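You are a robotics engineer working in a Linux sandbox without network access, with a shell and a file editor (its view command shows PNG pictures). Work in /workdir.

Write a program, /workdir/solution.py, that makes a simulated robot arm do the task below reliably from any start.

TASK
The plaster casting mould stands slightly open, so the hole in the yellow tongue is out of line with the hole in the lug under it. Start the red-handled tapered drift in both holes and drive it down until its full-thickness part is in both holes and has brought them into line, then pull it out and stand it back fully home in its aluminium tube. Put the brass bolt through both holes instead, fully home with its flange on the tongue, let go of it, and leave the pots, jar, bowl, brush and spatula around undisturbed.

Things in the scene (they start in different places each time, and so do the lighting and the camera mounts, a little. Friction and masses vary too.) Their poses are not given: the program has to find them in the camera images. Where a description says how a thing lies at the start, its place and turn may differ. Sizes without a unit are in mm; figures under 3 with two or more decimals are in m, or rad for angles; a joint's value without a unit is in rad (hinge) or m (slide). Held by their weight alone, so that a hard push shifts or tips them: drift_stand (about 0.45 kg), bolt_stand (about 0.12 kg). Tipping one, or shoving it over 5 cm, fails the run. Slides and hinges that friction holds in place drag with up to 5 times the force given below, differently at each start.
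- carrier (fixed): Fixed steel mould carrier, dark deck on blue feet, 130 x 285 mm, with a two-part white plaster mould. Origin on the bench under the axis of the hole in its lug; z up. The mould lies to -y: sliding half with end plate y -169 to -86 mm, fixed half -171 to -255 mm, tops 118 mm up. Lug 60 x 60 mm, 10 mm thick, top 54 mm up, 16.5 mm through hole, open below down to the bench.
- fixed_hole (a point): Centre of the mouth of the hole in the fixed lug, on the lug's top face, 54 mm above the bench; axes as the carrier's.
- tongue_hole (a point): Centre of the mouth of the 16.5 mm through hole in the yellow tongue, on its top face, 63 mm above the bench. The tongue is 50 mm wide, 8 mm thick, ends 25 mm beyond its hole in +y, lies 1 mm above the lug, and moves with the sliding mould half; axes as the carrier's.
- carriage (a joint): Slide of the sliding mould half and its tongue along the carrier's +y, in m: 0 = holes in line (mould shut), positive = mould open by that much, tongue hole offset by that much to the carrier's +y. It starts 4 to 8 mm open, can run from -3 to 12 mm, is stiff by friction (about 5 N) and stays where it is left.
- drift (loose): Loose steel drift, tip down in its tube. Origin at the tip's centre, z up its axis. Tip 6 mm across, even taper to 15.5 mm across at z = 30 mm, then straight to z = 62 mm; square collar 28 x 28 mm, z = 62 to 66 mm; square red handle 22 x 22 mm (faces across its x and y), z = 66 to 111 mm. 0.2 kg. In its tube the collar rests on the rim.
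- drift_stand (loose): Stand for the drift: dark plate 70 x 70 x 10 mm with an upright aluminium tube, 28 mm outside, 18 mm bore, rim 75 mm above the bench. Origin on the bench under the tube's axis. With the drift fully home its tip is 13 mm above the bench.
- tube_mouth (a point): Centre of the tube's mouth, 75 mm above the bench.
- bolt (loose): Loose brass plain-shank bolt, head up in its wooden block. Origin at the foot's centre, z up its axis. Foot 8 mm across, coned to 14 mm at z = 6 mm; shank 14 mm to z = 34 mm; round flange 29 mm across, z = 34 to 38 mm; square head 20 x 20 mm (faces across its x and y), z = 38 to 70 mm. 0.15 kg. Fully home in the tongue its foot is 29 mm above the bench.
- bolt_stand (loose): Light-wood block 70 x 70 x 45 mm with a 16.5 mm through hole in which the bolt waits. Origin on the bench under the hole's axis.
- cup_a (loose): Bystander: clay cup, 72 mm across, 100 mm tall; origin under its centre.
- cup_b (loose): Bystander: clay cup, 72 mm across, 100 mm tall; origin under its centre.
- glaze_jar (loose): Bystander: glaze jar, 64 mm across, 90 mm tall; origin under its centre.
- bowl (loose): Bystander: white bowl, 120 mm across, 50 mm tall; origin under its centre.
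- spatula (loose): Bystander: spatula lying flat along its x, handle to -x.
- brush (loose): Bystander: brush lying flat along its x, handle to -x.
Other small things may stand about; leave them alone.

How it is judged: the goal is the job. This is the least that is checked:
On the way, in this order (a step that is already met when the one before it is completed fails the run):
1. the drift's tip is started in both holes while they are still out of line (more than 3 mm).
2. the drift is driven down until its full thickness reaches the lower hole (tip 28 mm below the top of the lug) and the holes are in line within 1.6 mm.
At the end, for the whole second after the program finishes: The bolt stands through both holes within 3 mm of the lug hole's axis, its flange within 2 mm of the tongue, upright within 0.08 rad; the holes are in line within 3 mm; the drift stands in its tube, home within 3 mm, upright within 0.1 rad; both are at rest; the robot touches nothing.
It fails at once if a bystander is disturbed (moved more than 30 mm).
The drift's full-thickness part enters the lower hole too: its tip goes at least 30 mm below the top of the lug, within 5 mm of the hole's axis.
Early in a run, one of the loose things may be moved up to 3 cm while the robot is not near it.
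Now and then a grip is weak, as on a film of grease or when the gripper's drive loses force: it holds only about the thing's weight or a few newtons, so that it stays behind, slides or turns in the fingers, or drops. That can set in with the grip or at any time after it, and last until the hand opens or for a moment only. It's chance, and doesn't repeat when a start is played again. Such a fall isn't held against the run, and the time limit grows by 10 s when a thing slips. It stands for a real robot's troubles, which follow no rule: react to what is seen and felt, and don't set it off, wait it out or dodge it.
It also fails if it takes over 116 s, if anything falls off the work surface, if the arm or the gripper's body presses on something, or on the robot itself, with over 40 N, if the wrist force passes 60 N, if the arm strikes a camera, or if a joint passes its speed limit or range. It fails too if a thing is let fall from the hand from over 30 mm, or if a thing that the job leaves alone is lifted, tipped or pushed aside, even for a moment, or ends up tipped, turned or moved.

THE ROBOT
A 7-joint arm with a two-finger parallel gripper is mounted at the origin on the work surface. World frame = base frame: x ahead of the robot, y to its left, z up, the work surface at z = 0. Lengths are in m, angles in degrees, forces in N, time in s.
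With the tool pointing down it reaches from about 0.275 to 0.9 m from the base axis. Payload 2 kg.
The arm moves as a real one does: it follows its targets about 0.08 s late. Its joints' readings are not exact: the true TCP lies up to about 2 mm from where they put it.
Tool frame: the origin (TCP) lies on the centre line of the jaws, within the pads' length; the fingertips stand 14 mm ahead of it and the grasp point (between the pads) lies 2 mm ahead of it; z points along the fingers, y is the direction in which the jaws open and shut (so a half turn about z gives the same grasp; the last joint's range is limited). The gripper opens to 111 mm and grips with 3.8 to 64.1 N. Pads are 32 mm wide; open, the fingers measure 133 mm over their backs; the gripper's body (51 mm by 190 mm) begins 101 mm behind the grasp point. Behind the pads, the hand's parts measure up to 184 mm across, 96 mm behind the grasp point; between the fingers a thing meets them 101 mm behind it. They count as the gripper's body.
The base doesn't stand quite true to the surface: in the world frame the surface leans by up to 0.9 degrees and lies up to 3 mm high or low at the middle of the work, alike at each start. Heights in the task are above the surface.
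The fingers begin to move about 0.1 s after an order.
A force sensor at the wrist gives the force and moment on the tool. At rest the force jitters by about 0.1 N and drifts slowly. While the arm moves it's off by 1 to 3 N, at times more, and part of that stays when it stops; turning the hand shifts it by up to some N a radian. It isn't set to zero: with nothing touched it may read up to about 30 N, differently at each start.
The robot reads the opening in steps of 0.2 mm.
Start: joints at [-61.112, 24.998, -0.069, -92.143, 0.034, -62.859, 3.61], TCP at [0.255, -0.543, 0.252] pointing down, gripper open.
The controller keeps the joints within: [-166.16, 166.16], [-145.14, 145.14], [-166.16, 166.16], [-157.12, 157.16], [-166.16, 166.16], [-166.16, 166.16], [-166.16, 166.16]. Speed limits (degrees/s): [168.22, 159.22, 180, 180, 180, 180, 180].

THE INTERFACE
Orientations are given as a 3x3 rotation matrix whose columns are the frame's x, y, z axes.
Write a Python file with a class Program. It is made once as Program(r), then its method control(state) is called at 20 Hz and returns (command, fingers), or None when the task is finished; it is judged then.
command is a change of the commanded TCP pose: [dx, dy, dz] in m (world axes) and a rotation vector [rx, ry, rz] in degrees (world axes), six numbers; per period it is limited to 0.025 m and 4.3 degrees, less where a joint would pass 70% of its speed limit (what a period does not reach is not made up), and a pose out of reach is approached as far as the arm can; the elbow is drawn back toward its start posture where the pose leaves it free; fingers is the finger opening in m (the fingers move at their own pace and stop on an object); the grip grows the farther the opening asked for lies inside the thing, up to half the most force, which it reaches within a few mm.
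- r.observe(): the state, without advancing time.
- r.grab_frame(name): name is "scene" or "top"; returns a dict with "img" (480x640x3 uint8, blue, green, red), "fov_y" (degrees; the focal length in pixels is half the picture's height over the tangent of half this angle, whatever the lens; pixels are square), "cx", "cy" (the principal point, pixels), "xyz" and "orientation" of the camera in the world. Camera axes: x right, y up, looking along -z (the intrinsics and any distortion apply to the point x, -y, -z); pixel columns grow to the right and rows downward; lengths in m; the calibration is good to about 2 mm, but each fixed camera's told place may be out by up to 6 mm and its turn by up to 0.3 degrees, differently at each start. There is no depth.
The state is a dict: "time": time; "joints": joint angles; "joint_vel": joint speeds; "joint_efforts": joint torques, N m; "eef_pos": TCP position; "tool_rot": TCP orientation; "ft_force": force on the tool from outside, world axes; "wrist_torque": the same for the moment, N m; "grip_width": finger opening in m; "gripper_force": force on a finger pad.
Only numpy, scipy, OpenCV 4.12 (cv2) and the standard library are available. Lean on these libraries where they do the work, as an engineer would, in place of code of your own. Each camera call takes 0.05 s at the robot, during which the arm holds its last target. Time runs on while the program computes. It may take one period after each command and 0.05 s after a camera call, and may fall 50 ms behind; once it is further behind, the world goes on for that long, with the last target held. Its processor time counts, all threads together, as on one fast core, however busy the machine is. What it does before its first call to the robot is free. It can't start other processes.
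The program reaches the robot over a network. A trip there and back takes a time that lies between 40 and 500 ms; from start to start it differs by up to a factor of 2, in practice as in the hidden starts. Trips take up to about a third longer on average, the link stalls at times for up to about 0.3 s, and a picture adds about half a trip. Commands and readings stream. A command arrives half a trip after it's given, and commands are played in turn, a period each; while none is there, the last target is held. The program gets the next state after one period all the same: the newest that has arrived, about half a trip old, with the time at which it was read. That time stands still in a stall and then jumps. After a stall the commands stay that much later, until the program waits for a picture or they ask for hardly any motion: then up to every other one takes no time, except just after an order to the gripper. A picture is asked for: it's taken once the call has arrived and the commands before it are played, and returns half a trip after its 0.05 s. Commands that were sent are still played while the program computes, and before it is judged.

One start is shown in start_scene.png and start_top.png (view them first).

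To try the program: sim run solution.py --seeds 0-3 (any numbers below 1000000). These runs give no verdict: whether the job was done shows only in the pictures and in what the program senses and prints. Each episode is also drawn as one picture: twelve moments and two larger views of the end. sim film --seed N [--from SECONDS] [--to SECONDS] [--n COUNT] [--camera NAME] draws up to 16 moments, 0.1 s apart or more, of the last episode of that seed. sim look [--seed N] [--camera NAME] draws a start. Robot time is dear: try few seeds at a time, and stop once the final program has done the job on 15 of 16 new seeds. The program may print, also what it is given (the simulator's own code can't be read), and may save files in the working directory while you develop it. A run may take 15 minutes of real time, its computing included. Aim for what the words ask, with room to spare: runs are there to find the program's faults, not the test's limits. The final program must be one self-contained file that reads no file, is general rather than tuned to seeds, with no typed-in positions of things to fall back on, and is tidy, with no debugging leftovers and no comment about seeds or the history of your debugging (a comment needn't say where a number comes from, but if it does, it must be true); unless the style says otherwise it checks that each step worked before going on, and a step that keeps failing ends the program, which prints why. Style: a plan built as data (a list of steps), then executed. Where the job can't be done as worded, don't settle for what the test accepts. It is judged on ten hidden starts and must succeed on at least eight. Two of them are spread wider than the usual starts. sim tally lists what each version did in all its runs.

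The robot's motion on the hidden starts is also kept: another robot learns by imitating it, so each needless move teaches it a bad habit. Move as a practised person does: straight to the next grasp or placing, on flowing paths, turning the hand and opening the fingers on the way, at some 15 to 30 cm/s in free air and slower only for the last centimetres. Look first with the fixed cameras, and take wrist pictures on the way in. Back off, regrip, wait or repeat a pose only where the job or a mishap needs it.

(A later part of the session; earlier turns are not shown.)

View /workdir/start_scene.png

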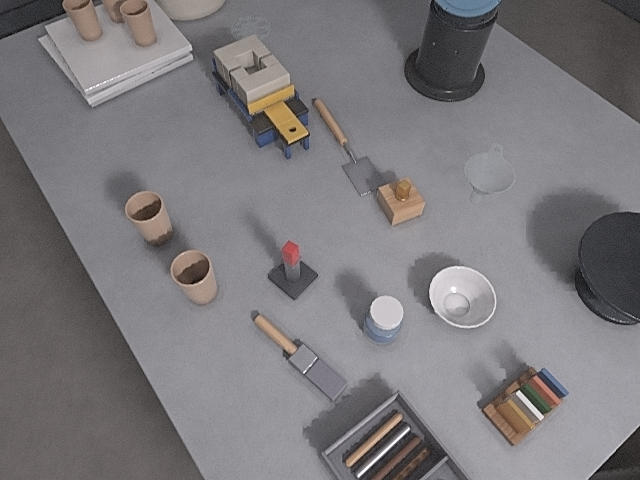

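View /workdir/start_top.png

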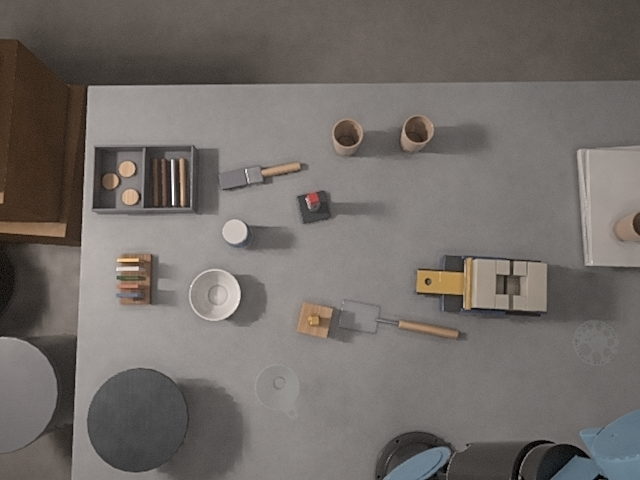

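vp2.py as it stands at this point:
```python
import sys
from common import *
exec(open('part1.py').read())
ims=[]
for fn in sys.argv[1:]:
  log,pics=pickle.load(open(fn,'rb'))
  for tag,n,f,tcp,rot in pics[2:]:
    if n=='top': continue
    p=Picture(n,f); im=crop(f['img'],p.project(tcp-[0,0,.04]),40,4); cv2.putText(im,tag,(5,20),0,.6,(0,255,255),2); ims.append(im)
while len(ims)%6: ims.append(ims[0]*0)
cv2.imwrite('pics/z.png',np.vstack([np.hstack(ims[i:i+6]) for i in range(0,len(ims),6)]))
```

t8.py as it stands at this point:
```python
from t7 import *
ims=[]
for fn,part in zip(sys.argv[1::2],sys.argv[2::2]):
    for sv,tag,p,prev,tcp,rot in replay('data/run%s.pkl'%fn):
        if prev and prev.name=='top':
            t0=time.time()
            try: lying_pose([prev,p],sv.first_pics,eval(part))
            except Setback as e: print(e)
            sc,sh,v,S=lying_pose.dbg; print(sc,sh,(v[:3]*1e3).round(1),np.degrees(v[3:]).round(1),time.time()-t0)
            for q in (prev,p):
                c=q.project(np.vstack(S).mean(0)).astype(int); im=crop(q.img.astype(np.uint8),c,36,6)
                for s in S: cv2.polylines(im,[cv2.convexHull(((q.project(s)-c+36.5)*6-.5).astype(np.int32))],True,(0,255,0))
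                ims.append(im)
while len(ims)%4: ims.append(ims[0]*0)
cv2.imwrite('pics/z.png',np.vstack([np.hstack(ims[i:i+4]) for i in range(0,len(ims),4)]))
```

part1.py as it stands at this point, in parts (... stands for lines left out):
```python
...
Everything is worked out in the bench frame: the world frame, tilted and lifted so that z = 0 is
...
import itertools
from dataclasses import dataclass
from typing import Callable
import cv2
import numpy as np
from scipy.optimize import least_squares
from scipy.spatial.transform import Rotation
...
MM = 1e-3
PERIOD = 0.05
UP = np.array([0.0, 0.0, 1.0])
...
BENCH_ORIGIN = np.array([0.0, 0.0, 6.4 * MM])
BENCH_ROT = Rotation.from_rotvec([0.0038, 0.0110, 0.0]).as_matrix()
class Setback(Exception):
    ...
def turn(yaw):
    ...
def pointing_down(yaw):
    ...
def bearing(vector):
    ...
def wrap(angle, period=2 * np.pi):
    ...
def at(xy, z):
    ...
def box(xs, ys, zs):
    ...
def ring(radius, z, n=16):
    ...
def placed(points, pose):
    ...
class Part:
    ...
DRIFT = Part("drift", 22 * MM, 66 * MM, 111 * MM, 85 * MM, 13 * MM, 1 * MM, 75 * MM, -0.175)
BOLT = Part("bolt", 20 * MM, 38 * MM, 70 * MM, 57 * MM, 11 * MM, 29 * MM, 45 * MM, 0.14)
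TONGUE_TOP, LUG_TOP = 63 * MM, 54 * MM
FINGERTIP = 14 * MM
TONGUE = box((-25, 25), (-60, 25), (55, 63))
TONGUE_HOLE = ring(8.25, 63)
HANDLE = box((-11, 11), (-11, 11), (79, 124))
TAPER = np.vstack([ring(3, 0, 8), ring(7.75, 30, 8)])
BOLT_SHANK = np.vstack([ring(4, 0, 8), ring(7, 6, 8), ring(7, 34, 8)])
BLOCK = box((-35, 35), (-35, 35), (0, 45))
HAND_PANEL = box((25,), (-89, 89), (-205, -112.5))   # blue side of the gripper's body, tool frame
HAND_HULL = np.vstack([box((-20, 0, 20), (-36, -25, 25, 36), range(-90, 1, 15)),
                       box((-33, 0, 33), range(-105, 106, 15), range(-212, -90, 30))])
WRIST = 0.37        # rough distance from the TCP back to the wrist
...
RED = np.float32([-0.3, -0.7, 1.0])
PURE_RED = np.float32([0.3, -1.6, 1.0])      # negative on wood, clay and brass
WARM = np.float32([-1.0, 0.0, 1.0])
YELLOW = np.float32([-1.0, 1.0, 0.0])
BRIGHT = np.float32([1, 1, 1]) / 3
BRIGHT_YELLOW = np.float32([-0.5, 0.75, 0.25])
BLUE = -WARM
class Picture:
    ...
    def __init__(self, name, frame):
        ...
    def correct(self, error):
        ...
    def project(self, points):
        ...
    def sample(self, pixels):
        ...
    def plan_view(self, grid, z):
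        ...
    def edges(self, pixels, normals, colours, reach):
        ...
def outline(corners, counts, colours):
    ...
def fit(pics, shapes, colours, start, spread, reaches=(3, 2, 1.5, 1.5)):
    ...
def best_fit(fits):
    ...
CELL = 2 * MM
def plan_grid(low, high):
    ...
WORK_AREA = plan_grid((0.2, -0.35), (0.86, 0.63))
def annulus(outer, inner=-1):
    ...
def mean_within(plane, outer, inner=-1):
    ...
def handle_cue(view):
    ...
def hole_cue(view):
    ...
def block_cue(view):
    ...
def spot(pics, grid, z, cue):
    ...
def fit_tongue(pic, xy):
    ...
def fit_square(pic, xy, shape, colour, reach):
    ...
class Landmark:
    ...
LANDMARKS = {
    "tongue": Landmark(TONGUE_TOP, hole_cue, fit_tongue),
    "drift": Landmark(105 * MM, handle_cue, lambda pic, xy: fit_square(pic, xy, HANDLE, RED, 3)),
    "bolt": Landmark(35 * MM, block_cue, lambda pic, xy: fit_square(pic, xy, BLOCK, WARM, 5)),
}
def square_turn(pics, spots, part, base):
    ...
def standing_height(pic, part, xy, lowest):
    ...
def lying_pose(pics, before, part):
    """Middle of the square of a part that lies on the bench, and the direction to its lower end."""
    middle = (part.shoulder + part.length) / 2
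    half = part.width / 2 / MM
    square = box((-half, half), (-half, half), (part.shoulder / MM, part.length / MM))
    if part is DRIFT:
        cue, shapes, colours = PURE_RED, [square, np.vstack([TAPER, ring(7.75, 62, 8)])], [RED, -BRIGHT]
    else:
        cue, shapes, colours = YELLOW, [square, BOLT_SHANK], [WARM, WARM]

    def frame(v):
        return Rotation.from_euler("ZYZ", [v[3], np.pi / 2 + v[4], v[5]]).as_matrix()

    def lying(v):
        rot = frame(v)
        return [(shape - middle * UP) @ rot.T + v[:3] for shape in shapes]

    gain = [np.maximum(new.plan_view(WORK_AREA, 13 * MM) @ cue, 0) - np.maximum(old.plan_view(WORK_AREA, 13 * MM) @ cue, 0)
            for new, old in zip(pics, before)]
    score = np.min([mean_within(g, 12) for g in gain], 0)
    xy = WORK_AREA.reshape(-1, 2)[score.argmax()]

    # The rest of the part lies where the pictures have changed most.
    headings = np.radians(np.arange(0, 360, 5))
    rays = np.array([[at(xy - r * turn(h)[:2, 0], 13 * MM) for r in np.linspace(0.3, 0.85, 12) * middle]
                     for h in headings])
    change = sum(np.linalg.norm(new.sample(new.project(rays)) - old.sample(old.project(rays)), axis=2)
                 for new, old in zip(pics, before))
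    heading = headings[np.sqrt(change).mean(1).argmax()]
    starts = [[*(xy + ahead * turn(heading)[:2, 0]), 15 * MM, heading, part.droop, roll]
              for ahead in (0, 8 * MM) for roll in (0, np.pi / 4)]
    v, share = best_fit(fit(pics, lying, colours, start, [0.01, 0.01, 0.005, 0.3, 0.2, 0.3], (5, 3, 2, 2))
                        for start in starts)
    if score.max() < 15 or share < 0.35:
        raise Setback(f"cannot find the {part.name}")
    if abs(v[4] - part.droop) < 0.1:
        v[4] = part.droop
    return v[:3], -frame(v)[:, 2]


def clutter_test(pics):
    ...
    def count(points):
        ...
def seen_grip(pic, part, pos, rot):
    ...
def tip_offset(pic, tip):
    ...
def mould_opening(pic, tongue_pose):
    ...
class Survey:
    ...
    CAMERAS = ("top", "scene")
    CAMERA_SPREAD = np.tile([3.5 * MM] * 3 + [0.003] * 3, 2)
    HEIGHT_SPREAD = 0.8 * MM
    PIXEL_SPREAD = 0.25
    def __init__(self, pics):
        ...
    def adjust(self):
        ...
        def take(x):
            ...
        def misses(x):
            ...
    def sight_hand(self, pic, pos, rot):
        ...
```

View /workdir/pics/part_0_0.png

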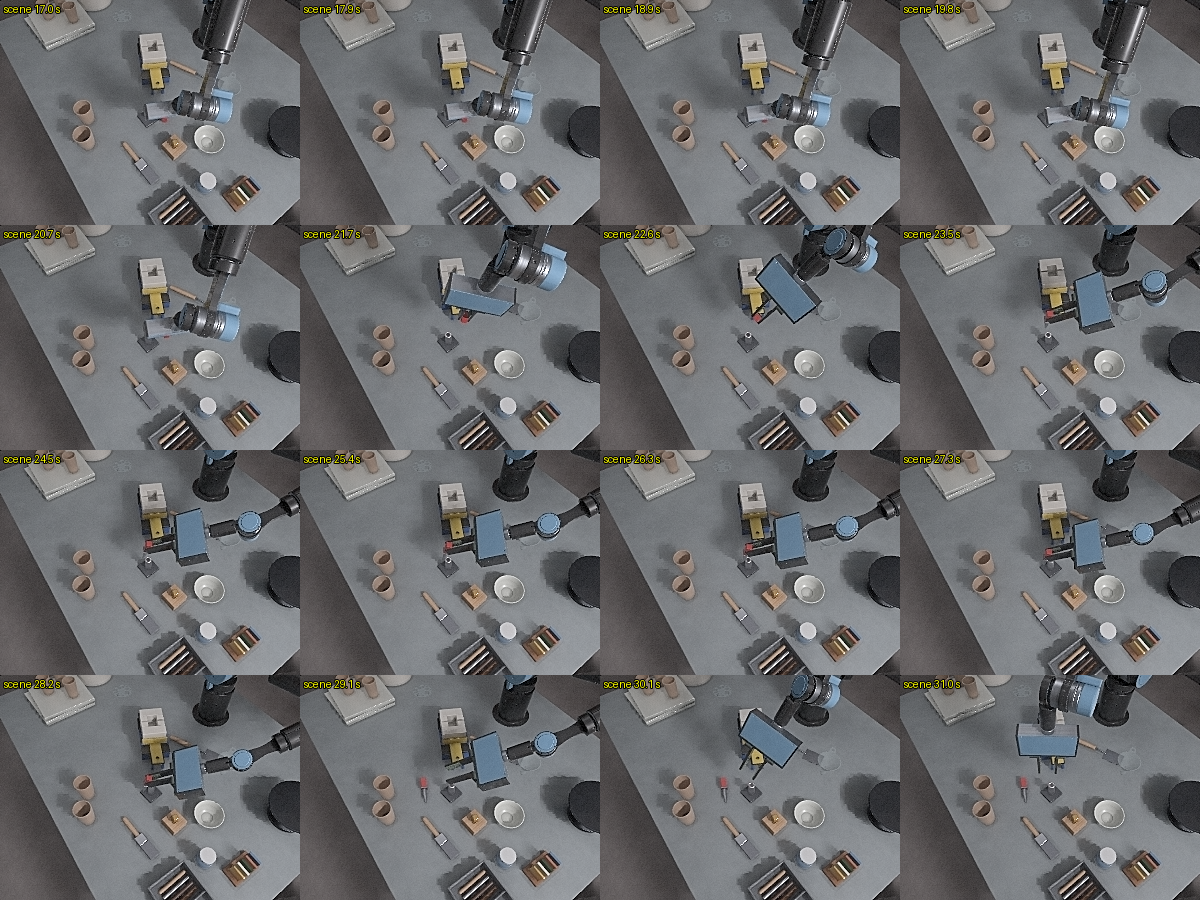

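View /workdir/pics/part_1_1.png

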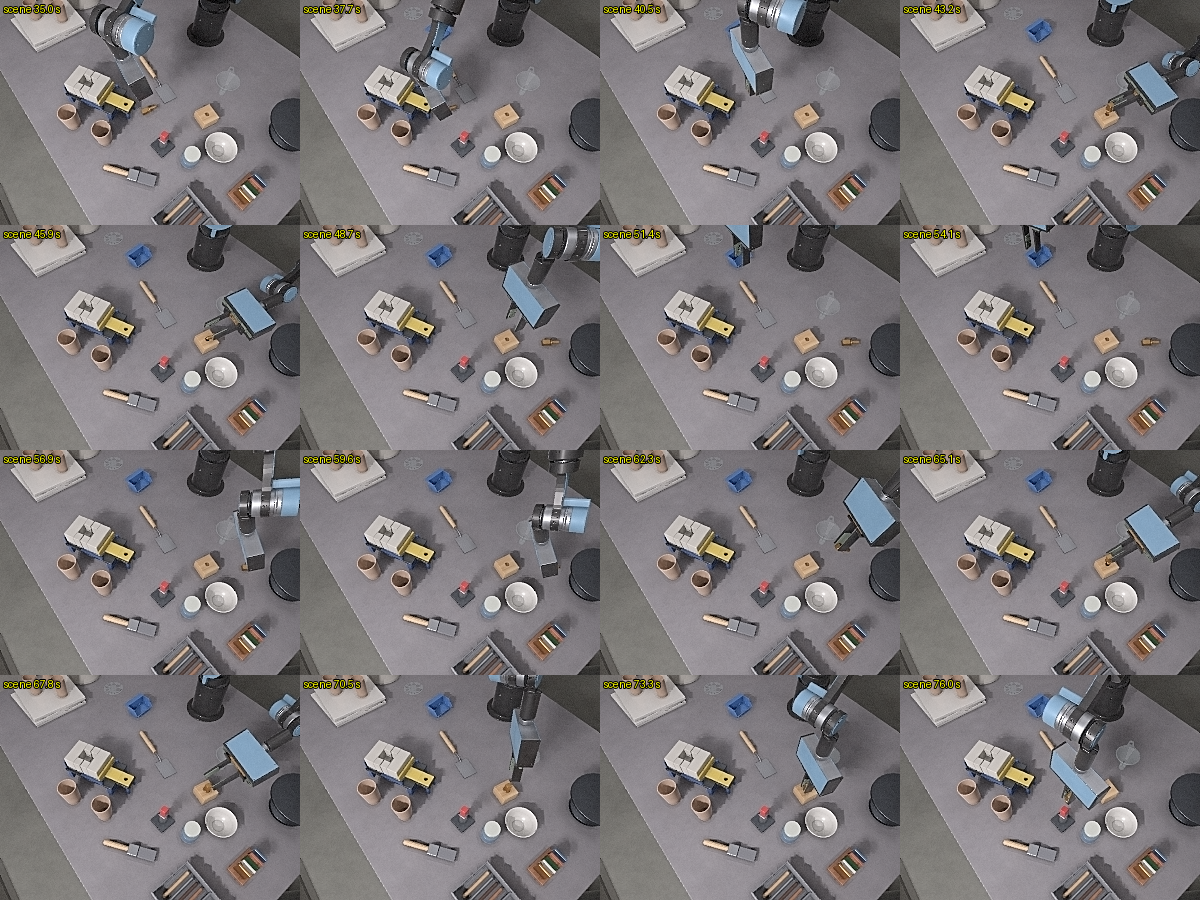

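```bash
cd /workdir; sim film --seed 1 --from 67 --to 78 --n 12 --camera scene; python3 - <<'E'
import pickle,numpy as np
np.set_printoptions(suppress=True,linewidth=200)
for f,a,b in(('007',65,86),('006',64,70)):
  log,pics=pickle.load(open('data/run%s.pkl'%f,'rb'))
  for l in log[::7]:
    if a<l[1]<b: print('%.1f'%l[1],(l[2]*1e3).round(),((l[3]-l[2])*1e3).round(),l[4].round(1),round(l[5]*1e3,1),round(l[6]),l[7].round())
E
python3 vp2.py data/run007.pkl
```

View /workdir/pics/z.png

```text
picture: /workdir/pics/part_2_1.png
65.3 [362. 366. 108.] [-2.  2. -7.] [0.1 0.3 0.1] 20.0 31 [ 100.   51.  -26. -127.  -73.  -43.  -11.]
65.6 [362. 366. 103.] [ -1.   2. -10.] [ 0.2 -0.1  0.2] 20.0 31 [ 100.   52.  -25. -127.  -74.  -43.  -10.]
66.0 [362. 366.  98.] [ -1.   2. -16.] [-0.1 -0.8  0.3] 20.0 31 [  99.   52.  -24. -127.  -74.  -43.   -9.]
66.3 [362. 365.  86.] [-2.  2. -4.] [-0.4  0.5  2.1] 20.0 31 [  98.   53.  -24. -127.  -76.  -43.   -7.]
66.7 [363. 365.  82.] [ 0. -0.  0.] [-0.9 -1.   5.3] 20.0 31 [  98.   54.  -23. -127.  -76.  -44.   -7.]
67.0 [362. 366.  82.] [ 0. -1.  1.] [ 0.6 -0.9  3.8] 20.0 32 [  97.   53.  -22. -127.  -76.  -44.   -6.]
67.4 [364. 363.  81.] [-1.  1. 41.] [-0.2 -0.1  1.2] 47.1 0 [  97.   53.  -22. -127.  -77.  -44.   -6.]
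67.7 [364. 363.  97.] [-3.  2. 35.] [ 0.6 -0.2  0.2] 50.1 0 [  97.   51.  -22. -128.  -76.  -45.   -8.]
68.1 [363. 365. 132.] [-4. -1.  2.] [ 0.4 -0.6  2.1] 50.1 0 [  97.   45.  -23. -132.  -86.  -44.  -12.]
68.4 [361. 363. 134.] [-3. -0.  2.] [ 0.6 -1.8  1.3] 50.1 0 [  93.   41.  -24. -141. -113.  -44.  -12.]
68.7 [360. 362. 136.] [-4.  0.  3.] [ 0.9 -4.   2.9] 50.1 0 [  84.   36.  -23. -145. -134.  -45.  -16.]
69.1 [358. 360. 138.] [-3.  1.  3.] [ 1.8 -3.9  1.9] 50.1 0 [  70.   29.  -22. -147. -161.  -39.  -28.]
69.5 [358. 359. 142.] [-4.  1.  1.] [ 2.3 -4.1  2.8] 50.1 0 [  30.   18.   13. -150. -166.  -30.  -59.]
69.8 [357. 356. 143.] [-5.  3.  3.] [ 3.6 -3.9  4.1] 50.1 0 [   6.   14.   34. -148. -165.  -14.  -79.]
70.2 [357. 355. 145.] [-7.  4.  2.] [ 5.  -3.9  4.3] 50.1 0 [   5.   13.   31. -141. -162.    5. -103.]
70.5 [353. 357. 149.] [-4.  1.  1.] [ 6.9 -2.8  4.9] 50.1 0 [  30.   17.    4. -127. -163.   25. -121.]
70.9 [351. 357. 151.] [-2.  1. -1.] [ 7.5 -1.2  4.5] 50.1 0 [  48.   23.  -16. -116. -164.   40. -134.]
71.8 [351. 356. 150.] [  7.   4. -17.] [ 7.3 -0.5  5.5] 50.1 0 [  61.   29.  -31. -110. -158.   47. -146.]
72.2 [355. 357. 142.] [ 16.   6. -62.] [ 6.4 -0.9  6.6] 50.1 0 [  63.   31.  -34. -110. -155.   46. -148.]
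72.5 [373. 361.  88.] [ -2.   2. -20.] [ 7.  -0.8  4.6] 50.1 0 [  62.   38.  -34. -111. -147.   42. -153.]
72.8 [372. 362.  68.] [-1.  1. -0.] [ 7.  -0.2  5.5] 50.1 0 [  61.   40.  -33. -112. -145.   40. -156.]
73.2 [373. 362.  68.] [-2.  1. 26.] [ 7.7 -0.  12.8] 19.8 32 [  62.   40.  -34. -112. -144.   40. -157.]
73.5 [371. 360.  72.] [ 1.  2. 81.] [ 7.5 -0.4  2.6] 19.8 32 [  62.   40.  -35. -112. -144.   41. -156.]
73.9 [372. 361. 136.] [ 51. -51.  36.] [ 6.  -0.6  4.4] 19.8 32 [  66.   36.  -41. -108. -147.   49. -153.]
74.3 [392. 343. 171.] [ 106. -107.    1.] [7.6 1.  4.2] 19.8 32 [  65.   34.  -44. -105. -149.   53. -158.]
74.6 [465. 273. 174.] [ 106. -110.   -2.] [ 7.1 -2.9  3.5] 19.8 32 [  39.   28.  -22. -104. -165.   52. -166.]
75.0 [506. 300. 171.] [  97. -169.  -30.] [6.2 2.  4.5] 19.8 32 [  43.   34.  -25.  -96. -166.   54. -166.]
75.3 [540. 321. 159.] [  64. -190.  -29.] [7.9 1.7 5.2] 19.8 32 [  45.   39.  -27.  -90. -166.   55. -166.]
76.2 [543. 321. 124.] [ 1. -5. -0.] [-0.4 -0.1  0.2] 19.8 32 [  44.   41.  -25.  -91. -166.   51. -166.]
76.5 [543. 322. 124.] [  5. -17.  -1.] [-0.3  0.1 -0.1] 19.8 32 [  43.   41.  -25.  -91. -166.   51. -166.]
76.9 [545. 315. 124.] [  6. -22.  -0.] [ 0.1 -0.1  0.3] 19.8 32 [  43.   41.  -25.  -92. -166.   51. -166.]
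77.2 [547. 309. 123.] [  8. -27.   0.] [-0.4  0.1  0. ] 19.8 32 [  43.   41.  -25.  -92. -166.   51. -166.]
77.6 [549. 302. 123.] [  9. -32.   0.] [-0.6 -0.6 -0.1] 19.8 32 [  42.   41.  -26.  -92. -166.   51. -166.]
78.0 [551. 296. 122.] [ 11. -37.   1.] [-0.2  0.1  0.1] 19.8 32 [  42.   41.  -26.  -92. -166.   51. -166.]
78.3 [554. 289. 121.] [ 13. -43.   2.] [-0.2  0.2 -0.1] 19.8 32 [  42.   41.  -26.  -93. -166.   50. -166.]
78.6 [556. 284. 121.] [ 14. -49.   2.] [0.2 0.3 0.3] 19.8 32 [  42.   41.  -26.  -93. -166.   50. -166.]
79.0 [558. 277. 120.] [ 16. -54.   3.] [-0.  -0.2 -0.1] 19.8 32 [  41.   41.  -27.  -93. -166.   50. -166.]
79.3 [560. 272. 120.] [ 17. -60.   3.] [-0.2  0.2  0.2] 19.8 32 [  41.   41.  -27.  -93. -166.   50. -166.]
79.6 [562. 266. 119.] [ 19. -66.   4.] [-0.3 -0.3  0.4] 19.8 32 [  41.   41.  -27.  -93. -166.   50. -166.]
80.0 [565. 259. 118.] [ 20. -70.   4.] [ 0.  -0.   0.1] 19.8 32 [  40.   41.  -27.  -93. -166.   50. -166.]
80.4 [567. 252. 118.] [ 21. -76.   5.] [0.5 0.4 0.1] 19.8 32 [  40.   41.  -28.  -93. -166.   49. -166.]
80.8 [570. 246. 117.] [ 22. -81.   5.] [-0.7  0.2  0.2] 19.8 32 [  40.   41.  -28.  -93. -166.   49. -166.]
81.1 [572. 239. 116.] [ 23. -86.   6.] [ 0.3 -0.5  0.3] 19.8 32 [  39.   42.  -28.  -93. -166.   49. -166.]
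81.4 [575. 233. 116.] [ 25. -92.   7.] [-0.4 -0.3  0.1] 19.8 32 [  39.   42.  -28.  -93. -166.   49. -166.]
81.8 [578. 227. 115.] [ 25. -96.   7.] [0.4 0.1 0.2] 19.8 32 [  38.   42.  -28.  -93. -166.   49. -166.]
82.1 [580. 221. 114.] [ 23. -91.   6.] [-0.3 -0.5 -0. ] 19.8 32 [  38.   42.  -29.  -93. -166.   49. -166.]
82.5 [581. 218. 113.] [ 22. -87.   6.] [-0.2 -0.2  0.1] 19.8 32 [  38.   42.  -29.  -94. -166.   48. -166.]
82.8 [581. 218. 111.] [ 22. -88.   5.] [-0.2 -0.3  0.2] 19.8 32 [  38.   42.  -29.  -94. -166.   48. -166.]
83.2 [581. 218. 109.] [ 22. -88.   1.] [ 0.1 -0.2  0.2] 19.8 32 [  38.   42.  -28.  -94. -166.   48. -166.]
83.5 [581. 218. 105.] [ 22. -87.  -0.] [-0.4 -0.4  0.1] 19.8 32 [  38.   42.  -28.  -94. -166.   48. -166.]
83.9 [581. 218. 101.] [ 22. -87.  -6.] [-0.4 -0.3  0. ] 19.8 32 [  38.   43.  -28.  -94. -166.   47. -166.]
84.2 [581. 217.  93.] [ 22. -87.  -4.] [-0.4 -0.2  0.7] 19.8 32 [  37.   43.  -28.  -94. -166.   46. -166.]
84.6 [581. 216.  82.] [ 22. -86.   5.] [-0.3 -0.2  0.1] 19.8 32 [  37.   44.  -27.  -95. -166.   45. -166.]
85.0 [581. 217.  80.] [ 22. -86.   6.] [-0.1 -0.2  0.2] 19.8 32 [  37.   44.  -27.  -95. -166.   45. -166.]
85.3 [581. 216.  78.] [ 22. -86.   6.] [-0.2 -0.2  0.2] 19.8 32 [  37.   44.  -27.  -95. -166.   45. -166.]
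85.6 [581. 217.  77.] [ 22. -87.  10.] [-0.  -0.2  0.2] 19.8 32 [  37.   44.  -27.  -95. -166.   45. -166.]
64.2 [676. 192. 218.] [-76.  13.  -3.] [ 0.2  0.8 -4.1] 21.9 32 [ 23.  35.  -1. -82.  -8. -59.  43.]
64.7 [623. 201. 219.] [-64.  11.  -7.] [ 1.7 -0.4 -5.5] 21.9 32 [  52.   33.  -25. -104.  -28.  -33.   78.]
65.0 [581. 211. 217.] [-30.   2. -39.] [ 2.2 -0.2 -6.8] 21.9 32 [  81.   50.  -52. -114.  -37.  -19.  109.]
65.4 [551. 217. 192.] [  1.  -5. -15.] [ 3.1  0.3 -8.5] 21.9 32 [  93.   73.  -62. -117.  -32.  -13.  124.]
65.6 [552. 214. 177.] [ 0. -2. -0.] [ 3.8 -0.8 -7.2] 21.9 32 [  92.   75.  -62. -117.  -31.  -12.  125.]
66.0 [552. 212. 177.] [ 0.  1. -1.] [ 0.1 -0.3 -0.1] 21.9 32 [  92.   76.  -62. -117.  -29.  -11.  123.]
66.4 [552. 213. 176.] [ 0.  0. -5.] [ 0.  -0.2  0.1] 21.9 32 [  93.   76.  -62. -117.  -27.  -11.  122.]
66.8 [552. 213. 175.] [ 0.  0. -9.] [-0.1 -0.2  0.1] 21.9 32 [  93.   76.  -62. -117.  -25.  -11.  121.]
67.1 [552. 213. 170.] [-0.  0. -9.] [0.2 0.  0. ] 21.9 32 [  93.   77.  -62. -117.  -24.  -11.  120.]
67.5 [552. 213. 165.] [  0.   0. -11.] [-0.1  0.   0.1] 21.9 32 [  93.   78.  -62. -117.  -22.  -10.  119.]
67.8 [552. 213. 159.] [  0.   0. -18.] [ 0.1 -0.1 -0.1] 21.9 32 [  93.   79.  -62. -117.  -21.  -10.  118.]
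68.2 [552. 213. 150.] [  0.  -0. -21.] [-0.1 -0.   0.1] 21.9 32 [  93.   80.  -62. -116.  -19.  -10.  117.]
68.4 [552. 213. 141.] [  0.  -0. -24.] [ 0.1 -0.3 -0.2] 21.9 32 [  93.   81.  -62. -116.  -18.   -9.  117.]
68.8 [552. 213. 127.] [  0.  -0. -14.] [-0.3  0.2 -0.3] 21.9 32 [  93.   83.  -61. -116.  -16.   -9.  117.]
69.2 [552. 213. 114.] [ 0.  0. -1.] [-0.1 -0.2 -0.1] 21.9 32 [  93.   85.  -61. -116.  -14.   -8.  116.]
69.6 [552. 213. 112.] [ 0. -0.  1.] [-0.1 -0.1 -0.2] 21.9 32 [  93.   85.  -60. -115.  -13.   -8.  116.]
69.9 [552. 213. 112.] [-0.  0. 20.] [0.1 0.  0.1] 21.9 32 [  93.   85.  -61. -115.  -12.   -8.  115.]
```

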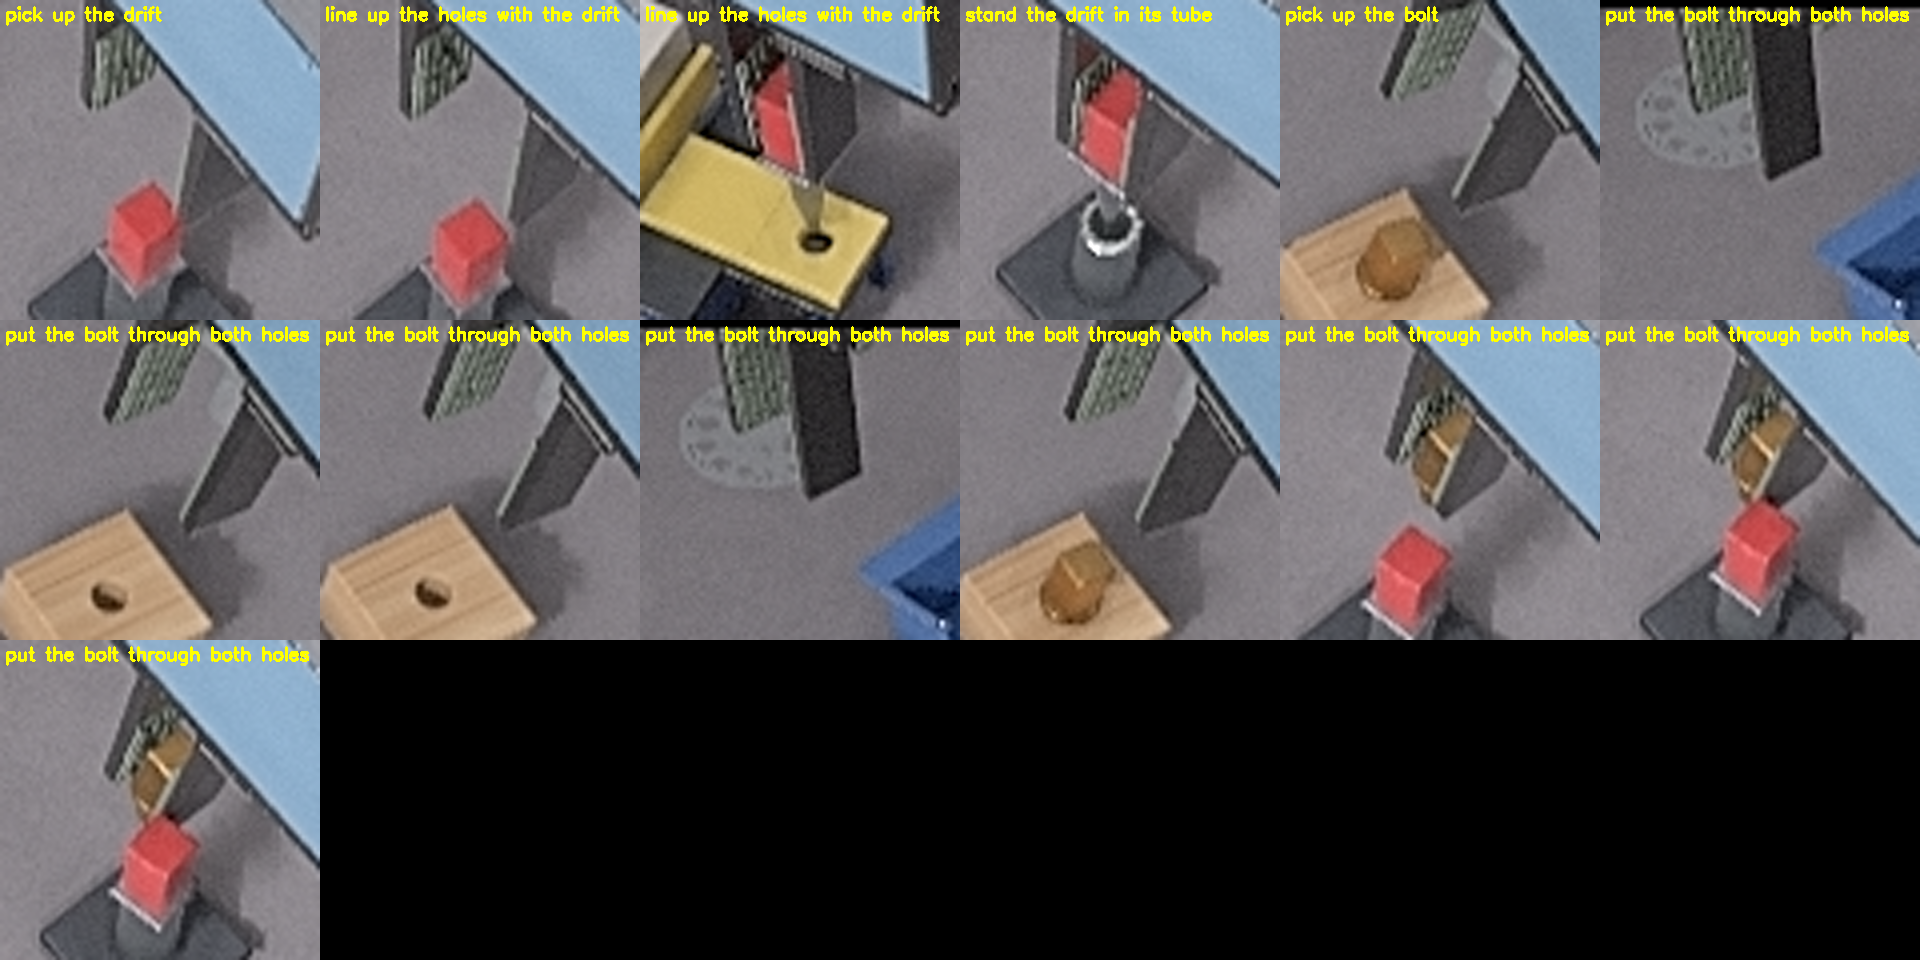

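```bash
cd /workdir; sed -i 's/^    if score.max() < 15 or share < 0.35:/    lying_pose.dbg = (score.max(), share, v.copy(), lying(v))\n&/' part1.py; python3 t8.py 006 DRIFT 007 BOLT; python3 - <<'E'
import pickle,numpy as np
from scipy.optimize import least_squares
from scipy.spatial.transform import Rotation as R
L=[l for f in('006','007') for l in pickle.load(open('data/run%s.pkl'%f,'rb'))[0][::15]]
Q=np.radians([l[7] for l in L]); P=np.array([l[2] for l in L])
for sg in ((1,1,1),(1,-1,1),(1,-1,-1),(1,1,-1)):
  r=R.identity(len(Q)); A=[]
  for i,(ax,s) in enumerate(zip('zyzyzyz',(1,sg[0],1,sg[1],1,sg[2],1))):
    r=r*R.from_euler(ax,s*Q[:,i])
    if i in(1,3,5): A.append(r.as_matrix()[:,:,2])
  A=np.stack(A+[np.tile([0,0,1.],(len(Q),1))],2).reshape(-1,4); x,res,_,_=np.linalg.lstsq(A,P.ravel(),rcond=None); print(sg,x.round(3),np.sqrt(res/len(A)))
E
```

View /workdir/pics/z.png

```text
59.101345 0.603826085016841 [499.9 247.3  16.8] [64.7  0.2  2.5] 0.10674047470092773
56.22466 0.4209938304251935 [621.9 113.8  17.8] [245.4 -18.8  21. ] 0.10004305839538574
56.30502 0.46992511849805535 [622.2 112.   14.3] [244.8 -19.8   4.1] 0.10059571266174316
59.870567 0.5633068673750934 [722.6 186.   15.9] [348.1 -10.   13.1] 0.10304975509643555
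59.868816 0.5741518439605222 [722.4 186.1  16.3] [348.2  -8.7  13.2] 0.10844898223876953
61.484146 0.6124372785613381 [642.4 143.5  17.4] [312.9 -12.3  -2.5] 0.10698556900024414
61.8707 0.5536421005214963 [642.9 142.7  17. ] [314.2 -15.2  -1.9] 0.1091012954711914
38.598846 0.7662332401437274 [544.4 183.   12.9] [-13.7   5.2  -8. ] 0.0978693962097168
38.145676 0.6221695359297624 [232.4 468.6  17.4] [324.3  -3.9  52.1] 0.1080470085144043
(1, 1, 1) [-0.14  -0.175 -0.514  0.132] [0.11272086]
(1, -1, 1) [ 0.397  0.72  -0.178  0.314] [0.05873154]
(1, -1, -1) [0.532 0.407 0.355 0.318] [0.03224945]
(1, 1, -1) [ 0.073 -0.621  0.248  0.124] [0.1349306]
```

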